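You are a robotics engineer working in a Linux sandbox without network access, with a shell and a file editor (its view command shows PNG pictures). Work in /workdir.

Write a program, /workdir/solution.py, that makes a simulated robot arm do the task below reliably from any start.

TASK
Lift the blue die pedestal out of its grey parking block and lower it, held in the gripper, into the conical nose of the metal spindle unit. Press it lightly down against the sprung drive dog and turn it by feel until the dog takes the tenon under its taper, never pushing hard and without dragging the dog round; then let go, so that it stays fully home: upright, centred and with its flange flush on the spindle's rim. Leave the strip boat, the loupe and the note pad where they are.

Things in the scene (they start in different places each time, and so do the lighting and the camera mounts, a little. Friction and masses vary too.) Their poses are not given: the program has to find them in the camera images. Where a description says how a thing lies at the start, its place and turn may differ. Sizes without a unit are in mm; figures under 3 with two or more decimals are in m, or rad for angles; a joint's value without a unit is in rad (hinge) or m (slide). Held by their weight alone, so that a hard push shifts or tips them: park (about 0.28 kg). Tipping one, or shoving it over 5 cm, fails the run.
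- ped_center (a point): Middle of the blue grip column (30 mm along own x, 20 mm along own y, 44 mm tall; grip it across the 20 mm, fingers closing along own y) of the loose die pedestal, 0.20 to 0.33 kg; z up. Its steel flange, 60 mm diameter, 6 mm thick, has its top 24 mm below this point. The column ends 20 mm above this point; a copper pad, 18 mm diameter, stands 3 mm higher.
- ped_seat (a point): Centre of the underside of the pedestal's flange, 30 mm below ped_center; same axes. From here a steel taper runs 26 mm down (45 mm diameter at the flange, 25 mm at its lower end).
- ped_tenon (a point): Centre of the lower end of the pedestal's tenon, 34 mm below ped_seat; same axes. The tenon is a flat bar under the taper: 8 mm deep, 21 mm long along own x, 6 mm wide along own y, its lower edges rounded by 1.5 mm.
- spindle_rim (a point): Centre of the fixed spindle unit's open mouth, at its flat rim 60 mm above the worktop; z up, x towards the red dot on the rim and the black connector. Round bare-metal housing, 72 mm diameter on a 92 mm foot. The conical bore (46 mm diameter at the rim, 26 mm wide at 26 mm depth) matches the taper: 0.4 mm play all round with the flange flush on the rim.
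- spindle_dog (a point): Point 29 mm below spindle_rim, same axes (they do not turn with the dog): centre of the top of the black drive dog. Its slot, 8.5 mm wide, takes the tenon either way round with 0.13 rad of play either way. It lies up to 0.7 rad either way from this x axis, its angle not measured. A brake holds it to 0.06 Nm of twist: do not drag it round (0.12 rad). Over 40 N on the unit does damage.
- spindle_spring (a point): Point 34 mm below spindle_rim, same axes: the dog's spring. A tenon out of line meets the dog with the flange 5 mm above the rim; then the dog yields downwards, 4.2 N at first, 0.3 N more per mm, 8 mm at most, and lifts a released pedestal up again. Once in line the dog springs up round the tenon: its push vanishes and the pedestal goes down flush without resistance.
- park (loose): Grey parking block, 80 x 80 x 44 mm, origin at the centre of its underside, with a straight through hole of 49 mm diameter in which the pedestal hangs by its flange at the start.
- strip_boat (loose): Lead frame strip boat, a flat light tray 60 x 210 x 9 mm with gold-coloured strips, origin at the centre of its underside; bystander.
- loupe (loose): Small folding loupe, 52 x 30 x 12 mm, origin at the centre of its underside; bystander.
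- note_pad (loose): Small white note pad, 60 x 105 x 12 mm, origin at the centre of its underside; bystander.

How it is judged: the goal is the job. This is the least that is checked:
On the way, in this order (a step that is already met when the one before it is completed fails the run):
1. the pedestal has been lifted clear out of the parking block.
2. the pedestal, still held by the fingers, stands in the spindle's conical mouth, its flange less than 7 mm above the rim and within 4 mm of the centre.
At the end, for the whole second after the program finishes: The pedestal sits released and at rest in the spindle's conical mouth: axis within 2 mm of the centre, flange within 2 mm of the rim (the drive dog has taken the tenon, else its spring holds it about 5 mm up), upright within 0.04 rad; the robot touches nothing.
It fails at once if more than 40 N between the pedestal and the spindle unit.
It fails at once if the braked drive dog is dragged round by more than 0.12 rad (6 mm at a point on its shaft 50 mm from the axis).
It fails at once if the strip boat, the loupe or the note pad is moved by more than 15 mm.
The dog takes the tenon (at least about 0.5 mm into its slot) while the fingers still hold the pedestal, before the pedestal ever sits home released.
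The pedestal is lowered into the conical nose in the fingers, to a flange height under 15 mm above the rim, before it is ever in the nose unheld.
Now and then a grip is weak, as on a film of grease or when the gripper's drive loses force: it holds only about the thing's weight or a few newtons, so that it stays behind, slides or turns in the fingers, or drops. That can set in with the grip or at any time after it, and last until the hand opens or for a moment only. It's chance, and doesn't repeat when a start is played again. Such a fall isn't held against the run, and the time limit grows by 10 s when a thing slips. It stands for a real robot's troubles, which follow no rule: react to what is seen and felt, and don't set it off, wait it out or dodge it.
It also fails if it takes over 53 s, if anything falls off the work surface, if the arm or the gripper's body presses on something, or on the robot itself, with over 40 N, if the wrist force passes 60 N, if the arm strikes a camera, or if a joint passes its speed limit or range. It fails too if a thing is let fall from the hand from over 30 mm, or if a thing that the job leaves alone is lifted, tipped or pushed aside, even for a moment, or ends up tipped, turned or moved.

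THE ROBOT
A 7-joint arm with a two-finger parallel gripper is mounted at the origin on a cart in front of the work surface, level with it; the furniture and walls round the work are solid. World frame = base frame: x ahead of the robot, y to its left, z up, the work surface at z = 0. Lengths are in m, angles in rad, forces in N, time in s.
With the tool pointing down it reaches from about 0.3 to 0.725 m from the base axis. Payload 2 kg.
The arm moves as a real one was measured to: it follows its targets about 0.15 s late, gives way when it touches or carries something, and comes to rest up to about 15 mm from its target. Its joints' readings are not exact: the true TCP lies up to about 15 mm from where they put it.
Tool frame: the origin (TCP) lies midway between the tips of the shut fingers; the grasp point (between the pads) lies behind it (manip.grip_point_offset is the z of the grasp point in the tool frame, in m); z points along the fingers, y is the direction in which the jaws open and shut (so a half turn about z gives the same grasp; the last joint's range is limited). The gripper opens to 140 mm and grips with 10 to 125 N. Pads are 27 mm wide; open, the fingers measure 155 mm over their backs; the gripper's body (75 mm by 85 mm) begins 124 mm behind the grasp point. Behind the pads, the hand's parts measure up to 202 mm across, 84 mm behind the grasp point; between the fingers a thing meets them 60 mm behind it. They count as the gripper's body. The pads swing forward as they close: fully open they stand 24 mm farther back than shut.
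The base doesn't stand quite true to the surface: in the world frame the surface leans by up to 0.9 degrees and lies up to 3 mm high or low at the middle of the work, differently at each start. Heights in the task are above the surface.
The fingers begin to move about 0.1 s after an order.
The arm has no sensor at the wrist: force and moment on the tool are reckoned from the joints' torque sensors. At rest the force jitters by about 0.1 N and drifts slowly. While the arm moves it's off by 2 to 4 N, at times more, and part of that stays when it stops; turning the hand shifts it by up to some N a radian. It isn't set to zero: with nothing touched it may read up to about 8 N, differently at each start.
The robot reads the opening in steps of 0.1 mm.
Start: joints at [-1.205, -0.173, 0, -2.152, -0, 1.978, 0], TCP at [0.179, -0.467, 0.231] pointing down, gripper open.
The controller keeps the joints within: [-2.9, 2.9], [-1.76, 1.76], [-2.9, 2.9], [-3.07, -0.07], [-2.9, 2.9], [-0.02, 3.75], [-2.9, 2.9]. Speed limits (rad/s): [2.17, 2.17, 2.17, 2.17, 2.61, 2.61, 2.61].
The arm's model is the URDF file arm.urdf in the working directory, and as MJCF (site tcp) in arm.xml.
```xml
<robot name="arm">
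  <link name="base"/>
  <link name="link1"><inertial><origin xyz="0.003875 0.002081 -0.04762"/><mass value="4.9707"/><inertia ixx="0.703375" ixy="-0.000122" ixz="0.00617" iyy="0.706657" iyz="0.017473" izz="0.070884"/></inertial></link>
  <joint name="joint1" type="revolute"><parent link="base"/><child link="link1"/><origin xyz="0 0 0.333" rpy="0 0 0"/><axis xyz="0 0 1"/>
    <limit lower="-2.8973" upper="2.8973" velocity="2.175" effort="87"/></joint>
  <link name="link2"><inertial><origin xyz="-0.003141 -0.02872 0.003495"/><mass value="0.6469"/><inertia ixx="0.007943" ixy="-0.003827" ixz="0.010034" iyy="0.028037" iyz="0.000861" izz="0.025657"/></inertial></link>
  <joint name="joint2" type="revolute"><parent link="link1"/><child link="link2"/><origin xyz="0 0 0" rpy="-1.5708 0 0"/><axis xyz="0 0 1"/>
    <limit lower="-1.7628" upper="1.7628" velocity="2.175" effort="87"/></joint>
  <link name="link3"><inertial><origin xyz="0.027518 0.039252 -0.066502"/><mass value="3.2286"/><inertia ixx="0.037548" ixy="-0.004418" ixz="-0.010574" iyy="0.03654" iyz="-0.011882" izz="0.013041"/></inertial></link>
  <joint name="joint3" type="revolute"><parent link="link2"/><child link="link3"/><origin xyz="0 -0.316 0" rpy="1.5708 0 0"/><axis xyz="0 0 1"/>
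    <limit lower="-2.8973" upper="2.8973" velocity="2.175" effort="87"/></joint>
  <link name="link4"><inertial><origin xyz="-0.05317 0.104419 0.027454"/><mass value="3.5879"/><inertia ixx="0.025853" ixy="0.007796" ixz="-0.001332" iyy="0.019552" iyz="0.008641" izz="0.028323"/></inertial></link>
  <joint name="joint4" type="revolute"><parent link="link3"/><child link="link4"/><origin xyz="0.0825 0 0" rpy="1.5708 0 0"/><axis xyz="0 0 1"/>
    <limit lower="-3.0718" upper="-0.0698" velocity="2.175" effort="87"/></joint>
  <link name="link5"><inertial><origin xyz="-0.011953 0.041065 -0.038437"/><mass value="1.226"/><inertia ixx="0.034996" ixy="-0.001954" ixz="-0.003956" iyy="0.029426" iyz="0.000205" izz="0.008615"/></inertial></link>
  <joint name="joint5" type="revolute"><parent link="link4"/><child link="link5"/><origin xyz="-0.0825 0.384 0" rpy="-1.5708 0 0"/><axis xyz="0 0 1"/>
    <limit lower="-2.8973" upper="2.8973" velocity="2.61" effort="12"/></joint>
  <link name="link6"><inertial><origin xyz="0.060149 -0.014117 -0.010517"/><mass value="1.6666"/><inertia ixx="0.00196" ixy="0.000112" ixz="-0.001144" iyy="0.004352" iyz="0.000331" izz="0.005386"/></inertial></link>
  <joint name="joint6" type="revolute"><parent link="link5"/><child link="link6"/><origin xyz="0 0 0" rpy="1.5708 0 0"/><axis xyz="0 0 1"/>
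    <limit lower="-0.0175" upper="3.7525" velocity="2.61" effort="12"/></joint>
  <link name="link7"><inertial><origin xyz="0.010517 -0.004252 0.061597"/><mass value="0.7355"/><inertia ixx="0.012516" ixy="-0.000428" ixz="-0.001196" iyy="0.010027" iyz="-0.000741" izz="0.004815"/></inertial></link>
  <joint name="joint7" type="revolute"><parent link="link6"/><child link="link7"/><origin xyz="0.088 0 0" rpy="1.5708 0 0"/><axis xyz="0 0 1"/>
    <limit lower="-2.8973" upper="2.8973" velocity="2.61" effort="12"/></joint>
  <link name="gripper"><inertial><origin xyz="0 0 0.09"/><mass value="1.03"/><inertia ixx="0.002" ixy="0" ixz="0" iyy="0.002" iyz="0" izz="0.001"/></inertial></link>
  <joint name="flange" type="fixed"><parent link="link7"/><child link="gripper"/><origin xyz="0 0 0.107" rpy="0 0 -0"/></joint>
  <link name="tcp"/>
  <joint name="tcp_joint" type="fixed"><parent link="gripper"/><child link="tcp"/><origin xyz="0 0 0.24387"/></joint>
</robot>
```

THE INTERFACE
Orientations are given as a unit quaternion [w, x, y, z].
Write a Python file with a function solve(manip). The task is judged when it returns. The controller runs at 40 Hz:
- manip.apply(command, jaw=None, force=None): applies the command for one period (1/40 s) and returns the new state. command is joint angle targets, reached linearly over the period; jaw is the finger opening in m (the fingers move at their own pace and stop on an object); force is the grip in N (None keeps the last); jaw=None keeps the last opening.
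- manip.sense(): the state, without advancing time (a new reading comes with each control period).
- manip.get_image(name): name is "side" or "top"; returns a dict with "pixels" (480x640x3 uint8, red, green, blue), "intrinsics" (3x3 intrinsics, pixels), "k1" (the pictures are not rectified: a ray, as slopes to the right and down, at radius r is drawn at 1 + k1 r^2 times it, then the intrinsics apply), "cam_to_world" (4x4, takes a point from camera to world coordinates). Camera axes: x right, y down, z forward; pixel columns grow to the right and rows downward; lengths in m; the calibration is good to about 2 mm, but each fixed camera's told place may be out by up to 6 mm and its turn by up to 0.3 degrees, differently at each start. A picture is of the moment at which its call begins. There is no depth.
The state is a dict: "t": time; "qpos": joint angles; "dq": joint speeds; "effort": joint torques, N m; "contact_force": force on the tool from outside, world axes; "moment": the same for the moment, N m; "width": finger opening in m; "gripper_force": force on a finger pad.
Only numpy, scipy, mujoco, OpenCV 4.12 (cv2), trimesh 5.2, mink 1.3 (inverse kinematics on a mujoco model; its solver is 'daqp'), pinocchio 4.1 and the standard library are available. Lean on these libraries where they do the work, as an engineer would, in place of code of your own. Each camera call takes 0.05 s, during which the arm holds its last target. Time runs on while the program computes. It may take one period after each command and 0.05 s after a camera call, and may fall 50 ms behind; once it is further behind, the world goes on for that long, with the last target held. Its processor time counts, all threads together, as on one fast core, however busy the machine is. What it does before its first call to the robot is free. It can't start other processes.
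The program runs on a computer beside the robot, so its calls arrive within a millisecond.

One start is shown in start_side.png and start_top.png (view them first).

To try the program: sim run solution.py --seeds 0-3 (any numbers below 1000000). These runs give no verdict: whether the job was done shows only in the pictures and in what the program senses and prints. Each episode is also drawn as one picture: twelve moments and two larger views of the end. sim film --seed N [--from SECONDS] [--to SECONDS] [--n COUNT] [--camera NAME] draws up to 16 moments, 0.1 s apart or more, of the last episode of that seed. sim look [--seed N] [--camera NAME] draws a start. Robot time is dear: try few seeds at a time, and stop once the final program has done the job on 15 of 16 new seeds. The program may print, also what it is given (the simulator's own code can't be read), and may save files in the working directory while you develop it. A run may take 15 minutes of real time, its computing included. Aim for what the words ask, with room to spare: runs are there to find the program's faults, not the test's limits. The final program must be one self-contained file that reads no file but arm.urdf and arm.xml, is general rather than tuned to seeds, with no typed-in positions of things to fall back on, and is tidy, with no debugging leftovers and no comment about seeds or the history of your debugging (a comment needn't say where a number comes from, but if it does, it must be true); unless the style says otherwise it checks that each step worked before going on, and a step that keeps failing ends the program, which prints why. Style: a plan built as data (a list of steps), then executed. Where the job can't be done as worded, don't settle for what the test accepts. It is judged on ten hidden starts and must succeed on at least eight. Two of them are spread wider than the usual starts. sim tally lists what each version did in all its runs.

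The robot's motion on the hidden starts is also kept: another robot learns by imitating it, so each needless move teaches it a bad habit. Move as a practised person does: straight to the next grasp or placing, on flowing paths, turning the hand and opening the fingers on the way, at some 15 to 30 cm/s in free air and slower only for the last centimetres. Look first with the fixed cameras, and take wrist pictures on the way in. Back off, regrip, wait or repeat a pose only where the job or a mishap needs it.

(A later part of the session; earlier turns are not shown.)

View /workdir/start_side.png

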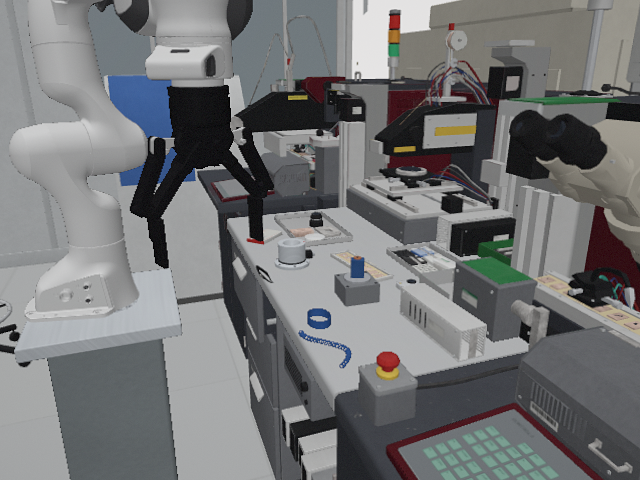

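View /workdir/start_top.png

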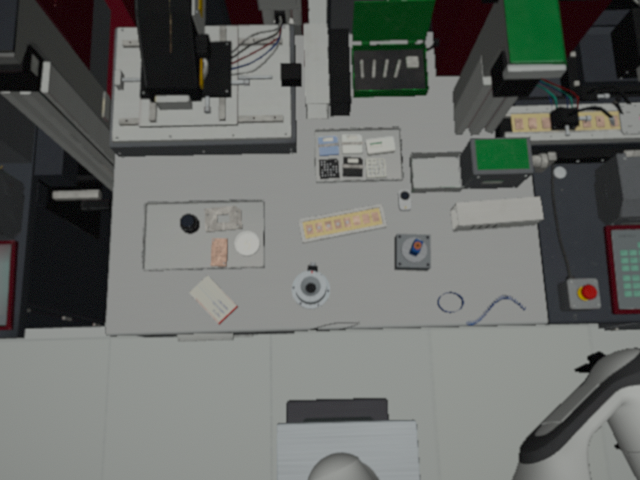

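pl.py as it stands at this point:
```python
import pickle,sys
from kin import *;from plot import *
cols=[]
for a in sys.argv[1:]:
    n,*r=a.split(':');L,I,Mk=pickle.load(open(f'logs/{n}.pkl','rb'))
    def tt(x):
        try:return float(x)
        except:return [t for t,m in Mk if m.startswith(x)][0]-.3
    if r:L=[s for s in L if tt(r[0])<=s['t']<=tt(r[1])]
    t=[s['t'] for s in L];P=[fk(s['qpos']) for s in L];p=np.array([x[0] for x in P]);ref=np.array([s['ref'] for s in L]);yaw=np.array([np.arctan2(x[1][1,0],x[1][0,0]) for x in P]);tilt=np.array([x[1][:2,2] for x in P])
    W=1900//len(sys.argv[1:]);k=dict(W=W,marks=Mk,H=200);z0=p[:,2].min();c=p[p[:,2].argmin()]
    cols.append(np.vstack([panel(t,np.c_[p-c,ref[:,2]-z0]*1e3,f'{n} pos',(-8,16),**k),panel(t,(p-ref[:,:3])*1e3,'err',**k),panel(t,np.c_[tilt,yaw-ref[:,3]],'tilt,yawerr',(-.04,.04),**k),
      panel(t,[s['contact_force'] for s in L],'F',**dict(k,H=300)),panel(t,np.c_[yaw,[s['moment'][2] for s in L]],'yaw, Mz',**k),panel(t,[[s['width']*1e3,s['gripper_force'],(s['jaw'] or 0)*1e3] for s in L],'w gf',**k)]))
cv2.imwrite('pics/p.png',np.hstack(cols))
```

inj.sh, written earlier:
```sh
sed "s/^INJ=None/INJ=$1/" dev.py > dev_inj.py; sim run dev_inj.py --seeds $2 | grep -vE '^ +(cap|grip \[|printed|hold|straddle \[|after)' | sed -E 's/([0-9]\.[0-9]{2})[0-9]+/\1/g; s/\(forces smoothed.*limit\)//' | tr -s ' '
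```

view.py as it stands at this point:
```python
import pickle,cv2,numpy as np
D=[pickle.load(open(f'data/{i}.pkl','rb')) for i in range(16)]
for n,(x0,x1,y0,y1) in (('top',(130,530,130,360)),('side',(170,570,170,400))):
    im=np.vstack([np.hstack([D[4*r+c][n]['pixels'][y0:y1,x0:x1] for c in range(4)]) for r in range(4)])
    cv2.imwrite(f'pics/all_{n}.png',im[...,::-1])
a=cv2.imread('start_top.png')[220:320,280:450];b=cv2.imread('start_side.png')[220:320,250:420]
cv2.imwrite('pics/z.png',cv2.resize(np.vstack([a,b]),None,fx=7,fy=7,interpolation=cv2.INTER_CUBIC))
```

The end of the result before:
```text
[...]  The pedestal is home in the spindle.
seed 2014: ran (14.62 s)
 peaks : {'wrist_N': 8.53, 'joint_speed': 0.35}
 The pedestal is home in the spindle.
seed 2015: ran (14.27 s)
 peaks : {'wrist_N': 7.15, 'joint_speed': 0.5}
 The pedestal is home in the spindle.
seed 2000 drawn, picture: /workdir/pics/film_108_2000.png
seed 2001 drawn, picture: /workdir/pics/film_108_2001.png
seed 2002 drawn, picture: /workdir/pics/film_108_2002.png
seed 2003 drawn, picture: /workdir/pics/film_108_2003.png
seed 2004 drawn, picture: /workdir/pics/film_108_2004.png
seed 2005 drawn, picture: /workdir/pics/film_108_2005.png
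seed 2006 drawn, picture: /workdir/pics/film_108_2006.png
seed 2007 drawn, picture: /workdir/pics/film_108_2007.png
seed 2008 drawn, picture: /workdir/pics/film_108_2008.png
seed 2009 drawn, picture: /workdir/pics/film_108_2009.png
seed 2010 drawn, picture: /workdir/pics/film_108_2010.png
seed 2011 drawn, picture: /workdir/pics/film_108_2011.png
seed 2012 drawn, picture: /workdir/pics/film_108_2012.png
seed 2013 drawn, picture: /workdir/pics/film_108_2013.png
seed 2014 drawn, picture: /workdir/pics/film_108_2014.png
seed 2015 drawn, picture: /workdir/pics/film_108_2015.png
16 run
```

```bash
cd /workdir; python3 - <<'E'
import cv2,numpy as np
r=[]
for n in range(2000,2016):
    im=cv2.imread(f'pics/film_108_{n}.png')[675:,600:].astype(np.float32);b=im[...,0]-im[...,2];c=-b
    s=cv2.GaussianBlur(np.clip(b-25,0,None),(0,0),4)*np.roll(cv2.GaussianBlur(np.clip(c-50,0,None),(0,0),2),9,0);s[:170]=0;s[330:]=0;s[:,:220]=0;s[:,440:]=0
    v,u=np.unravel_index(s.argmax(),s.shape);w=cv2.resize(im[v-28:v+42,u-35:u+35],None,fx=5,fy=5,interpolation=cv2.INTER_CUBIC).clip(0,255).astype(np.uint8);cv2.putText(w,str(n),(3,18),0,.6,(0,0,255),2);r.append(w)
cv2.imwrite('pics/z.png',np.vstack([np.hstack(r[4*i:4*i+4]) for i in range(4)]))
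E
sh inj.sh None 2013; python3 pl.py $(( $(ls logs | wc -l)-1 )):lower:11; grep -nE '^(def|class) ' solution.py | wc -l; grep -E '^ *(def|class) ' solution.py | sort | uniq -d
```

View /workdir/pics/z.png

View /workdir/pics/p.png

```text
seed 2013: ran (15.57 s)
 peaks : {'wrist_N': 8.24, 'joint_speed': 0.53}
 touch 5.28 surprise -0.25
 held [-0.20 -0.07] 0.23 -0.21
 lower True 3.11 0.90 [ 0.91 -0.21 4.72] [ 0.91 -0.21 ] [-0.93 -0.56 5.59]
 drop 1 0.00 3.21 [ 0.39 25.08 0. 1.30] before [0.05 4.01 6.96 1.32] orbit [-0.17 0.01] [ 0.86 -0.18 4.87 ]
 seat 0.20 [-0.77 -2.19 9.36]
 rise 0.03 [-0.17 0.57] 0.67
 The pedestal is home in the spindle.
 log 67
seed 2013 drawn, picture: /workdir/pics/film_109_2013.png
1 run
24
    def __init__(self, manip):
```

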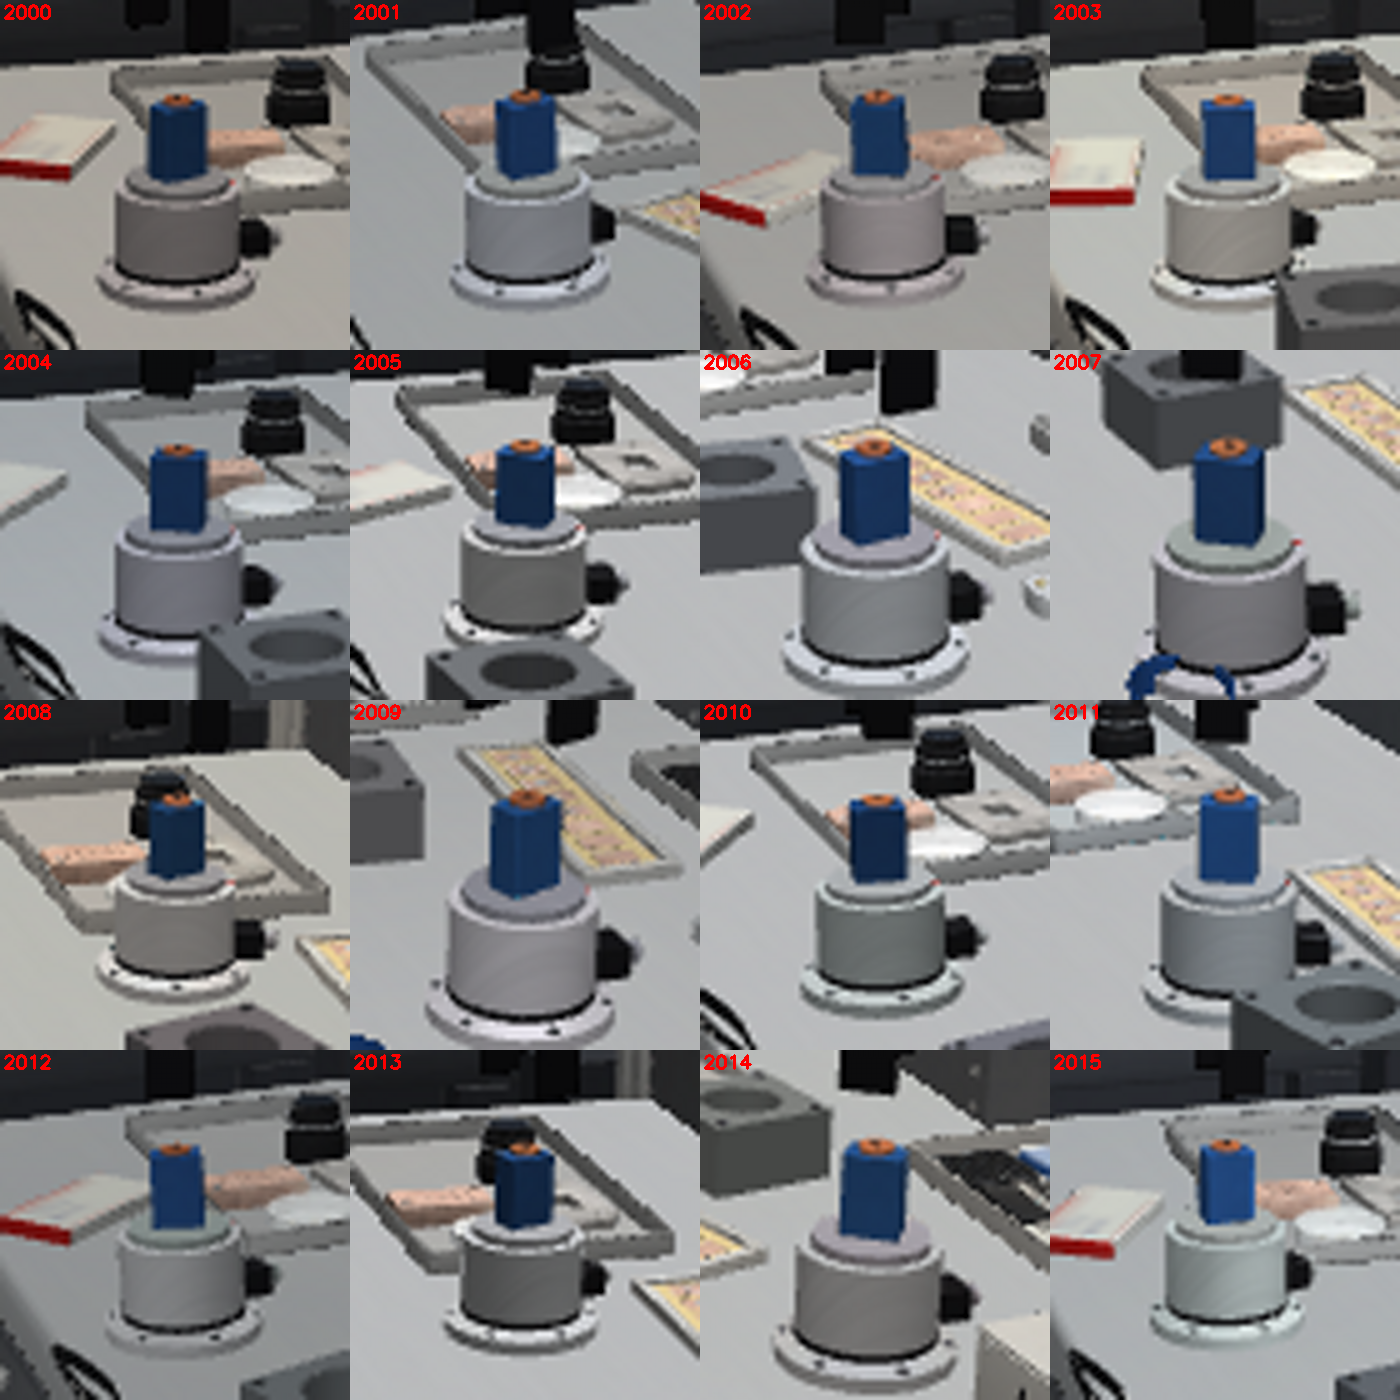

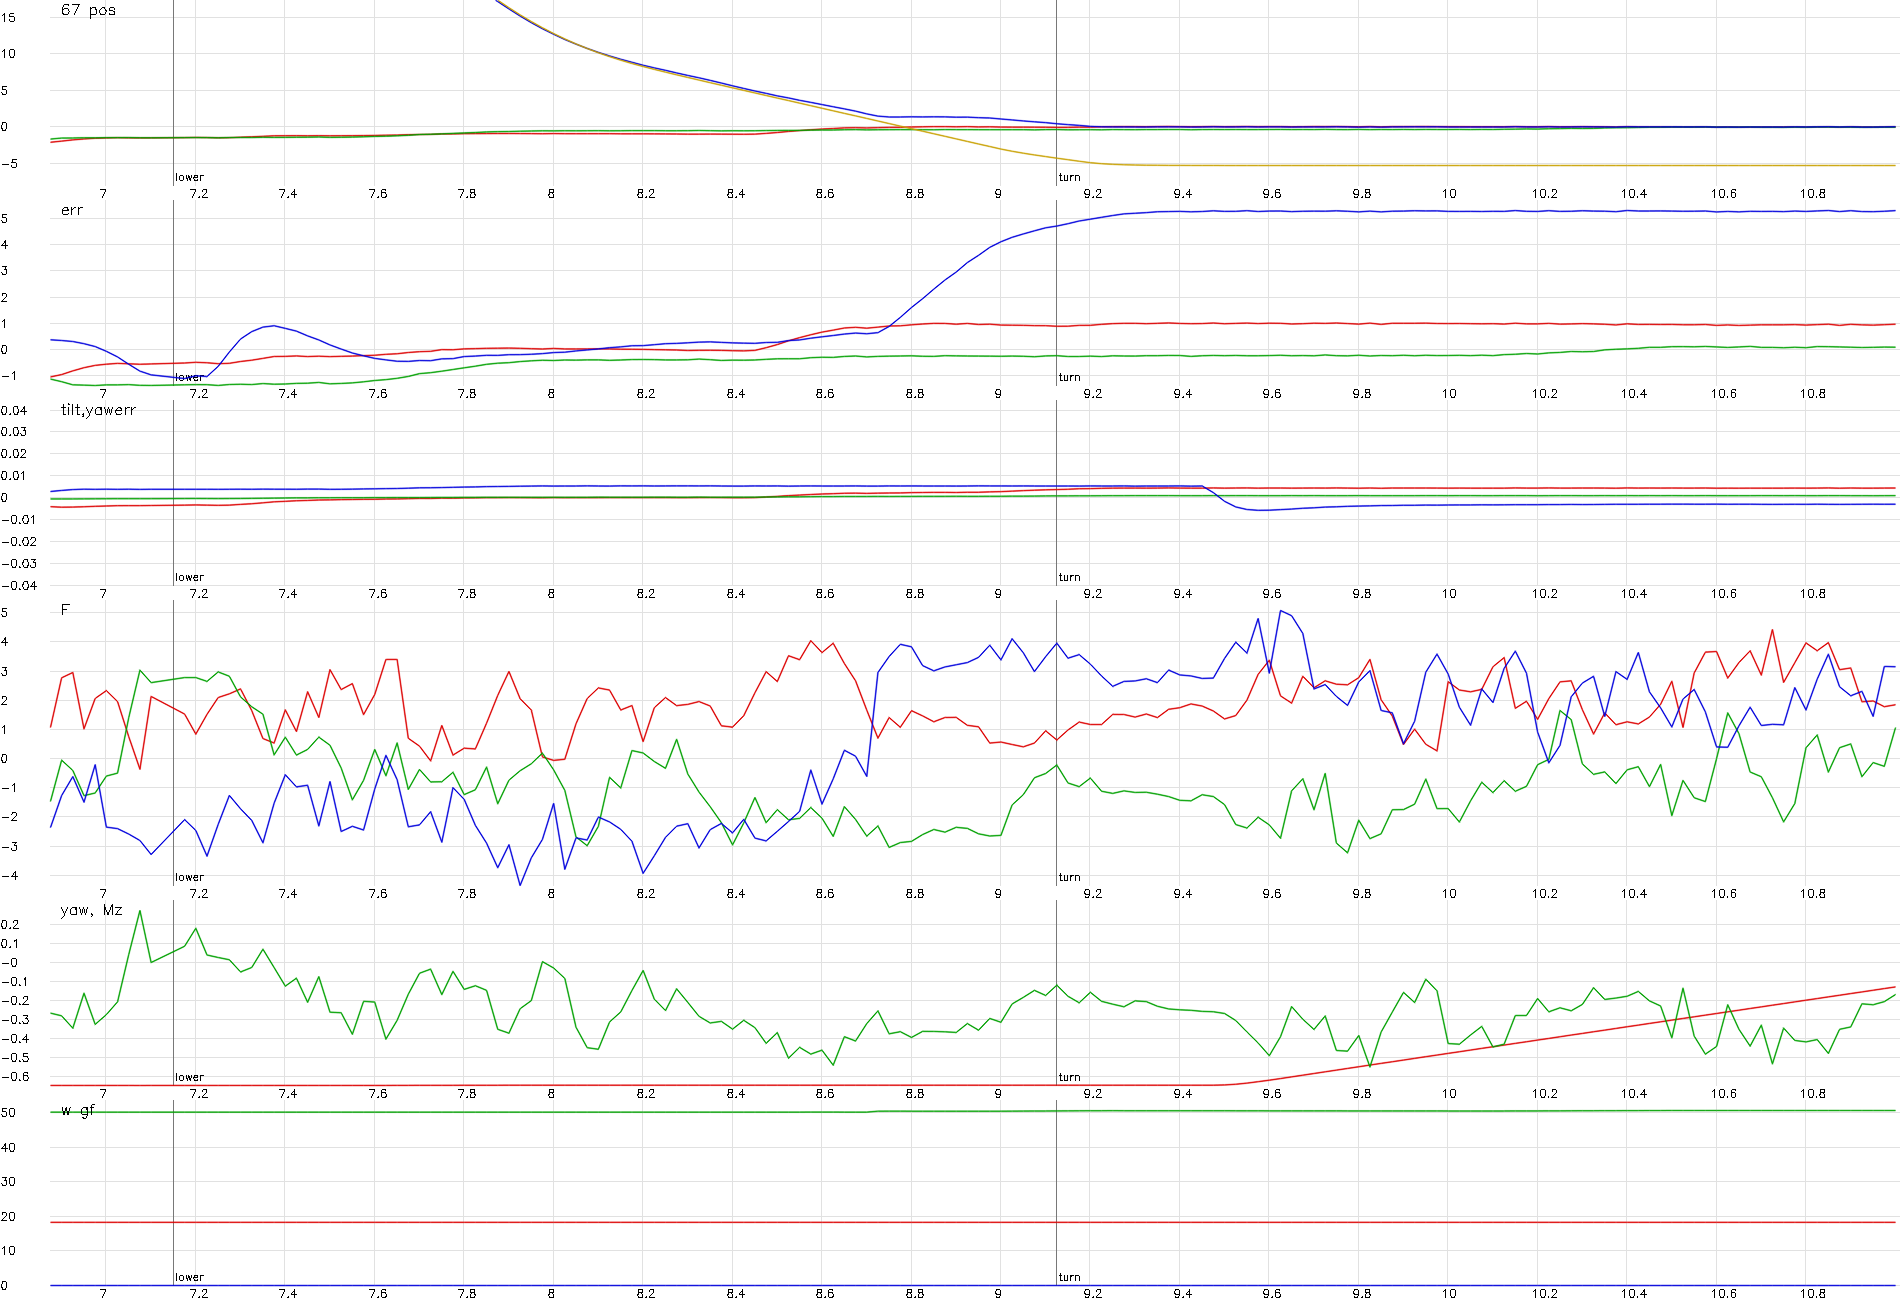

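```bash
cd /workdir; mkdir -p dev; for f in *; do case $f in solution.py|arm.*|start_*|pics|dev) ;; *) mv $f dev/;; esac; done; ls; sed -n '1,/^# -* moving/p' solution.py; sim tally | tail -8
```

```text
arm.urdf
arm.xml
dev
pics
solution.py
start_side.png
start_top.png
"""Move the die pedestal from its parking block into the spindle and engage the drive dog by feel.

The top camera finds the two parts. The side camera and the first touch of a finger tell how far the
hand is from where its joints put it. The arm is springy, so the dog is felt in the hand's height:
the hand stalls on the dog, sinks as the dog yields, and drops when the slot takes the tenon.
"""
from collections import deque, namedtuple
from types import SimpleNamespace

import cv2
import mink
import mujoco
import numpy as np
from scipy.spatial.transform import Rotation

cv2.setNumThreads(1)

# The parts (m, rad). Heights on the pedestal are measured from its seat, the flange's underside.
PARK_TOP = 0.044
RIM_TOP = 0.060
FLANGE = 0.006
COLUMN = (0.030, 0.020)
COLUMN_TOP = 0.050
PAD_TOP = 0.053
TAPER_DEPTH = 0.026
TENON_DEPTH = 0.034
DOG_LIFT = 0.005
SLOT_RANGE = 0.7

# The job (m, rad, N, s).
TIP_HEIGHT = 0.015          # finger tips above the seat when gripping
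HOVER = 0.072               # finger tips above their gripping height when looking at them
LIFT = 0.085
OPENING = 0.070
CLOSING_SPEED = 0.05
GRIP = 50.0
WEIGHT = 2.6
SWEEP_START = 0.92          # beyond the slot's range and play, so the tenon first lands on the dog
TURN_SPEED = 0.35
FORCE_LIMIT = 22.0

# The arm's drive, as identified from free motion: springs and dampers at the joints and at the
# flange, dry friction in the joints, some uncompensated weight, and orders that act three periods late.
DT = 0.025
JOINT_SPRING = np.array([40.0, 30, 50, 25, 35, 25, 10])
JOINT_DAMPER = np.array([4.0, 6, 5, 5, 3, 2, 1])
FLANGE_SPRING = np.repeat([750.0, 15.0], 3)
FLANGE_DAMPER = np.repeat([37.0, 2.0], 3)
FRICTION = np.array([0.8, 1.05, 0.7, 0.95, 0.8, 0.9, 0.5])
EXCESS_WEIGHT = 2.0
DELAY = 3

# Rim of the dark cap on top of the wrist, in link 6's frame, as fitted to top-camera pictures.
CAP_CENTRE = np.array([0.090, 0.0615, 0.0])
CAP_AXES = np.array([[0.0347, -0.0099, 0.0], [0.0, 0.0, 0.0335]])
# Mean error of the joints' reckoning of the finger tips (outwards, leftwards, up), measured by touch.
TIP_BIAS = np.array([0.0035, -0.0077, 0.0055])

UP = np.array([0.0, 0.0, 1.0])


class Failure(Exception):
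    """A step did not work; the message says why."""


class Slipped(Failure):
    """The fingers have lost the pedestal, or cannot hold it."""


# ---------------------------------------------------------------- geometry

def turn_z(yaw):
    c, s = np.cos(yaw), np.sin(yaw)
    return np.array([[c, -s, 0.0], [s, c, 0.0], [0.0, 0.0, 1.0]])


def pointing_down(yaw):
    return turn_z(yaw) @ np.diag([1.0, -1.0, -1.0])


def tip_bias(place):
    return turn_z(np.arctan2(place[1], place[0])) @ TIP_BIAS


def half_turns(yaw, near):
    """The angle closest to `near` that differs from `yaw` by whole half turns."""
    return near + (yaw - near + np.pi / 2) % np.pi - np.pi / 2


def disc(radius, z, x=0.0, n=28):
    a = np.linspace(0, 2 * np.pi, n, endpoint=False)
    return np.c_[x + radius * np.cos(a), radius * np.sin(a), np.full(n, z)]


def box(xs, ys, zs):
    return np.array([[x, y, z] for x in xs for y in ys for z in zs])


def column(*zs):
    return box(*np.outer(COLUMN, [-0.5, 0.5]), zs)


# ---------------------------------------------------------------- seeing

class Picture:
    """A camera image with its projection."""

    def __init__(self, shot):
        self.pixels = shot["pixels"]
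        self.K, self.k1 = np.asarray(shot["intrinsics"]), shot["k1"]
        pose = np.asarray(shot["cam_to_world"])
        self.R, self.eye = pose[:3, :3], pose[:3, 3]

    def project(self, points):
        p = (points - self.eye) @ self.R
        s = p[..., :2] / p[..., 2:]
        s = s * (1 + self.k1 * (s * s).sum(-1, keepdims=True))
        return s * self.K.diagonal()[:2] + self.K[:2, 2]

    def slopes(self, point):
        """Pixels per metre for small moves of a world point (2 x 3)."""
        return (self.project(point + 0.001 * np.eye(3)) - self.project(point)).T / 0.001

    def sample(self, points):
        """Colours seen at a 2-D array of world points."""
        uv = self.project(points).astype(np.float32)
        return cv2.remap(self.pixels, uv, None, cv2.INTER_LINEAR,
                         borderMode=cv2.BORDER_REPLICATE).astype(np.float32)

    def window(self, point, half):
        """Top-left pixel and colours of a square window round a world point."""
        centre = np.round(self.project(point))
        size = 2 * half + 1
        return centre - half, cv2.getRectSubPix(self.pixels, (size, size), tuple(centre)).astype(np.float32)

    def cover(self, points, corner, size, fine=6):
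        """Share of each window pixel covered by the convex hull of the points."""
        uv = (self.project(points) - corner + 0.5) * fine - 0.5
        canvas = np.zeros((size * fine, size * fine), np.uint8)
        cv2.fillConvexPoly(canvas, cv2.convexHull(np.round(uv * 16).astype(np.int32)), 255, shift=4)
        return cv2.resize(canvas, (size, size), interpolation=cv2.INTER_AREA).astype(np.float32) / 255


def fit_upright(picture, layers, outline, guesses, half):
    """Fit x, y and yaw of a thing drawn as convex layers (back to front) of unknown flat colours.

    Returns the pose and the share of the variance inside the outline that stays unexplained.
    """
    def placed(points, pose):
        return points @ turn_z(pose[2]).T + [pose[0], pose[1], 0.0]

    corner, colours = picture.window(placed(outline, guesses[0]).mean(0), half)
    size = len(colours)
    inside = picture.cover(placed(outline, guesses[0]), corner, size) > 0.5
    seen = colours[inside]

    def residual(pose):
        free, shares = np.ones((size, size), np.float32), []
        for layer in layers[::-1]:
            shares.append(free * picture.cover(placed(layer, pose), corner, size))
            free = free - shares[-1]
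        A = np.stack([cv2.GaussianBlur(s, (5, 5), 0.8)[inside] for s in shares + [free]], 1).astype(float)
        return (A @ np.linalg.solve(A.T @ A + 1e-4 * np.eye(A.shape[1]), A.T @ seen) - seen).ravel()

    steps = np.diag([0.0005, 0.0005, 0.04])
    pose = np.array(min(guesses, key=lambda g: np.sum(residual(g) ** 2)), float)
    for _ in range(5):
        slopes = np.stack([residual(pose + s) - residual(pose - s) for s in steps], 1) / 2
        pose -= steps @ np.clip(np.linalg.lstsq(slopes, residual(pose), rcond=None)[0], -5, 5)
    return pose, np.mean(residual(pose) ** 2) / seen.var(0).mean()


# The part of the worktop that the arm can reach.
GRID_STEP = 0.002
GRID = np.stack(np.meshgrid(np.arange(0.28, 0.76, GRID_STEP), np.arange(-0.5, 0.5, GRID_STEP), [0.0],
                            indexing="ij"), -1)[:, :, 0]


def blur(image, sigma):
    return cv2.GaussianBlur(image, (0, 0), sigma / GRID_STEP)


def find_pedestal(top, seat):
    """x, y, yaw of the upright pedestal (a copper pad on a blue column) with its seat at this height, or None."""
    view = top.sample(GRID + [0, 0, seat + PAD_TOP])
    warmth = view[..., 0] - view[..., 2]
    score = blur(np.maximum(warmth - 15, 0), 0.004) * blur(np.maximum(-warmth - 20, 0), 0.008)
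    x, y, _ = GRID[np.unravel_index(score.argmax(), score.shape)]
    near = np.linalg.norm(GRID - [x, y, 0], axis=-1) < 0.014
    x, y, _ = np.average(GRID[near], axis=0, weights=np.maximum(warmth[near], 1e-6))
    guesses = [[x, y, yaw] for yaw in np.linspace(-np.pi / 2, np.pi / 2, 12, endpoint=False)]
    low, high = seat + FLANGE, seat + COLUMN_TOP
    layers = [column(low, high), column(high), disc(0.009, seat + PAD_TOP), disc(0.002, seat + PAD_TOP)]
    pose, misfit = fit_upright(top, layers, np.r_[disc(0.026, low), disc(0.022, high)], guesses, 20)
    return pose if misfit < 0.25 and score.max() > 15 else None


def find_spindle(top):
    """x, y, yaw of the spindle unit (a dark bore in a bright rim, a red dot beside a black connector), or None."""
    grey = top.sample(GRID + [0, 0, RIM_TOP - TAPER_DEPTH]).mean(-1)
    dark = blur(grey, 0.018) - blur(grey, 0.007)
    peaks = np.argwhere((dark == cv2.dilate(dark, np.ones((11, 11)))) & (dark > 8))
    centres = GRID[peaks[:, 0], peaks[:, 1]][:, None]
    n = 72
    bore = top.sample(centres + disc(0.007, RIM_TOP - TAPER_DEPTH, n=n)).mean(-1).max(1)
    rim = np.percentile(top.sample(centres + disc(0.029, RIM_TOP, n=n)).mean(-1), 15, axis=1)
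    around = top.sample(centres + disc(0.045, 0.040, n=n)).mean(-1)
    connector = np.maximum(rim[:, None] - around, 0)
    dots = np.stack([top.sample(centres + disc(r, RIM_TOP, n=n)) for r in (0.029, 0.032, 0.035)])
    red = (dots[..., 0] - dots[..., 1] - np.abs(dots[..., 1] - dots[..., 2])).max(0)
    red = np.maximum(red - np.median(red, axis=1, keepdims=True), 0)
    score = np.maximum(rim - bore, 0)[:, None] * connector * red
    best, k = np.unravel_index(score.argmax(), score.shape)
    layers = [disc(0.046, 0.008), box([0.034, 0.051], [-0.011, 0.011], [0.020, 0.040]),
              np.r_[disc(0.036, 0.008), disc(0.036, RIM_TOP)], disc(0.036, RIM_TOP),
              disc(0.023, RIM_TOP), disc(0.013, RIM_TOP - TAPER_DEPTH)]
    outline = np.r_[disc(0.046, 0.008), disc(0.042, RIM_TOP), disc(0.018, 0.035, x=0.042)]
    pose, misfit = fit_upright(top, layers, outline, [[*centres[best, 0, :2], 2 * np.pi * k / n]], 32)
    return pose if misfit < 0.25 else None


def best_shift(score):
    """Sub-pixel place of the score's peak, measured from the middle of the array."""
    v, u = np.unravel_index(score[1:-1, 1:-1].argmax(), np.subtract(score.shape, 2))
    patch = score[v:v + 3, u:u + 3].astype(float)
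    between = [0.5 * (a - c) / min(a - 2 * b + c, -1e-9) for a, b, c in (patch[1], patch[:, 1])]
    return np.array([u + 1, v + 1]) + np.clip(between, -1, 1) - (len(score) - 1) / 2


def blueness(colours):
    """1 where a pixel shows the column's blue, 0 where it does not."""
    blue = colours[..., 2] - colours[..., 0]
    full = np.median(blue[blue > 25]) if (blue > 25).any() else 60.0
    return np.clip((blue / full - 0.2) / 0.6, 0, 1).astype(np.float32)


def column_shift(side, seat, yaw, reach=16):
    """Pixels by which the blue column is seen away from where it is expected, and how well it matches (0 to 1).

    Black pixels count neither for nor against it: a finger may be in front.
    """
    half = 20
    corner, colours = side.window(seat + 0.028 * UP, half + reach)
    shape, pad = (side.cover(seat + points @ turn_z(yaw).T, corner + reach, 2 * half + 1)
                  for points in (column(FLANGE, COLUMN_TOP), np.r_[disc(0.009, COLUMN_TOP), disc(0.009, PAD_TOP)]))
    shape *= 1 - pad
    blue, grey = blueness(colours), colours.mean(-1)
    other = (1 - blue) * np.clip((grey - np.percentile(grey, 2) - 12) / 20, 0, 1).astype(np.float32)
    score = cv2.matchTemplate(blue - other, shape, cv2.TM_CCORR) / shape.sum()
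    return best_shift(score), score.max()


def column_rise(before, after, seat):
    """Height by which the column's lower edge has risen between two side pictures."""
    edges = []
    for picture in (before, after):
        blue = blueness(picture.window(seat + 0.015 * UP, 12)[1])
        last = len(blue) - 2 - (blue[-2::-1] > 0.5).argmax(0)
        across = np.arange(len(blue))
        edges.append(np.where(blue[:-1].max(0) > 0.5, last + blue[last, across] + blue[last + 1, across], np.nan))
    change = edges[1] - edges[0]
    change = change[np.isfinite(change)]
    if len(change) < 4:
        raise Failure("the pedestal is not seen in the spindle")
    return np.median(change) / after.slopes(seat)[1, 2]


def finger_shift(side, empty, tcp, R, width, reach=14):
    """Pixels by which the black fingers are seen away from where the joints put them, and how well they match.

    `empty` is a picture from the same camera with the hand elsewhere.
    """
    tip = np.sqrt(0.1 ** 2 - (width / 2 - 0.005) ** 2) - 0.1       # the pads swing back as they open
    across = [-0.0135, 0.0135]
    finger = np.r_[box(across, [width / 2, width / 2 + 0.0075], [tip]),
                   box(across, [width / 2, width / 2 + 0.010], [tip - 0.060])]
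    half = 30
    corner, colours = side.window(tcp, half + reach)
    seen, behind = colours.mean(-1), empty.window(tcp, half + reach)[1].mean(-1)
    shape = np.maximum(*[side.cover(tcp + (finger * [1, s, 1]) @ R.T, corner + reach, 2 * half + 1) for s in (1, -1)])
    template = (2 * shape - 1) * cv2.dilate(shape, np.ones((7, 7)))
    template[:max(int(side.project(tcp + 0.035 * UP)[1] - corner[1] - reach), 0)] = 0
    contrast = np.maximum(behind - np.percentile(seen, 2), 1)
    black = np.clip(2 * (behind - seen) / contrast - 1, -1, 1) * np.minimum(contrast / 25, 1) ** 2
    score = cv2.matchTemplate(black.astype(np.float32), template, cv2.TM_CCORR) / np.abs(template).sum()
    return best_shift(score), score.max()


def cap_shift(top, rim, reach=16):
    """Pixels by which the dark cap on the wrist is seen away from where the joints put it, and how well it matches."""
    half = 34
    corner, colours = top.window(rim.mean(0), half + reach)
    grey = colours.mean(-1)
    dark = np.median(grey[half + reach - 6:half + reach + 7, half + reach - 6:half + reach + 7])
    shape = top.cover(rim, corner + reach, 2 * half + 1, fine=4)
    template = (2 * shape - 1) * (cv2.dilate(shape, np.ones((5, 5))) - cv2.erode(shape, np.ones((5, 5))))
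    cap = np.clip(1 - (grey - dark) / 25, -1, 1).astype(np.float32)
    score = cv2.matchTemplate(cap, template, cv2.TM_CCORR) / np.abs(template).sum()
    return best_shift(score), score.max()


# ---------------------------------------------------------------- moving
version 16, dev_inj.py: 1 runs, on seeds 116; peak wrist force 12 N, highest fall 0 mm, largest shift of a thing to be left alone 0 mm
version 17, dev_inj.py: 2 runs, on seeds 116-117; peak wrist force 15 N, highest fall 11 mm, largest shift of a thing to be left alone 0 mm
version 18, dev_inj.py: 1 runs, on seeds 118; peak wrist force 9 N, highest fall 0 mm, largest shift of a thing to be left alone 0 mm
version 19, dev_inj.py: 1 runs, on seeds 115; peak wrist force 11 N, highest fall 35 mm, largest shift of a thing to be left alone 0 mm
version 20, dev_inj.py: 4 runs, on seeds 112-115; peak wrist force 11 N, highest fall 78 mm, largest shift of a thing to be left alone 4 mm
version 21, dev_inj.py: 1 runs, on seeds 119; peak wrist force 7 N, highest fall 0 mm, largest shift of a thing to be left alone 0 mm
version 22, solution.py as it stands: 16 runs, on seeds 2000-2015; peak wrist force 15 N, highest fall 0 mm, largest shift of a thing to be left alone 0 mm
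version 23, dev_inj.py: 1 runs, on seeds 2013; peak wrist force 8 N, highest fall 0 mm, largest shift of a thing to be left alone 0 mm
```

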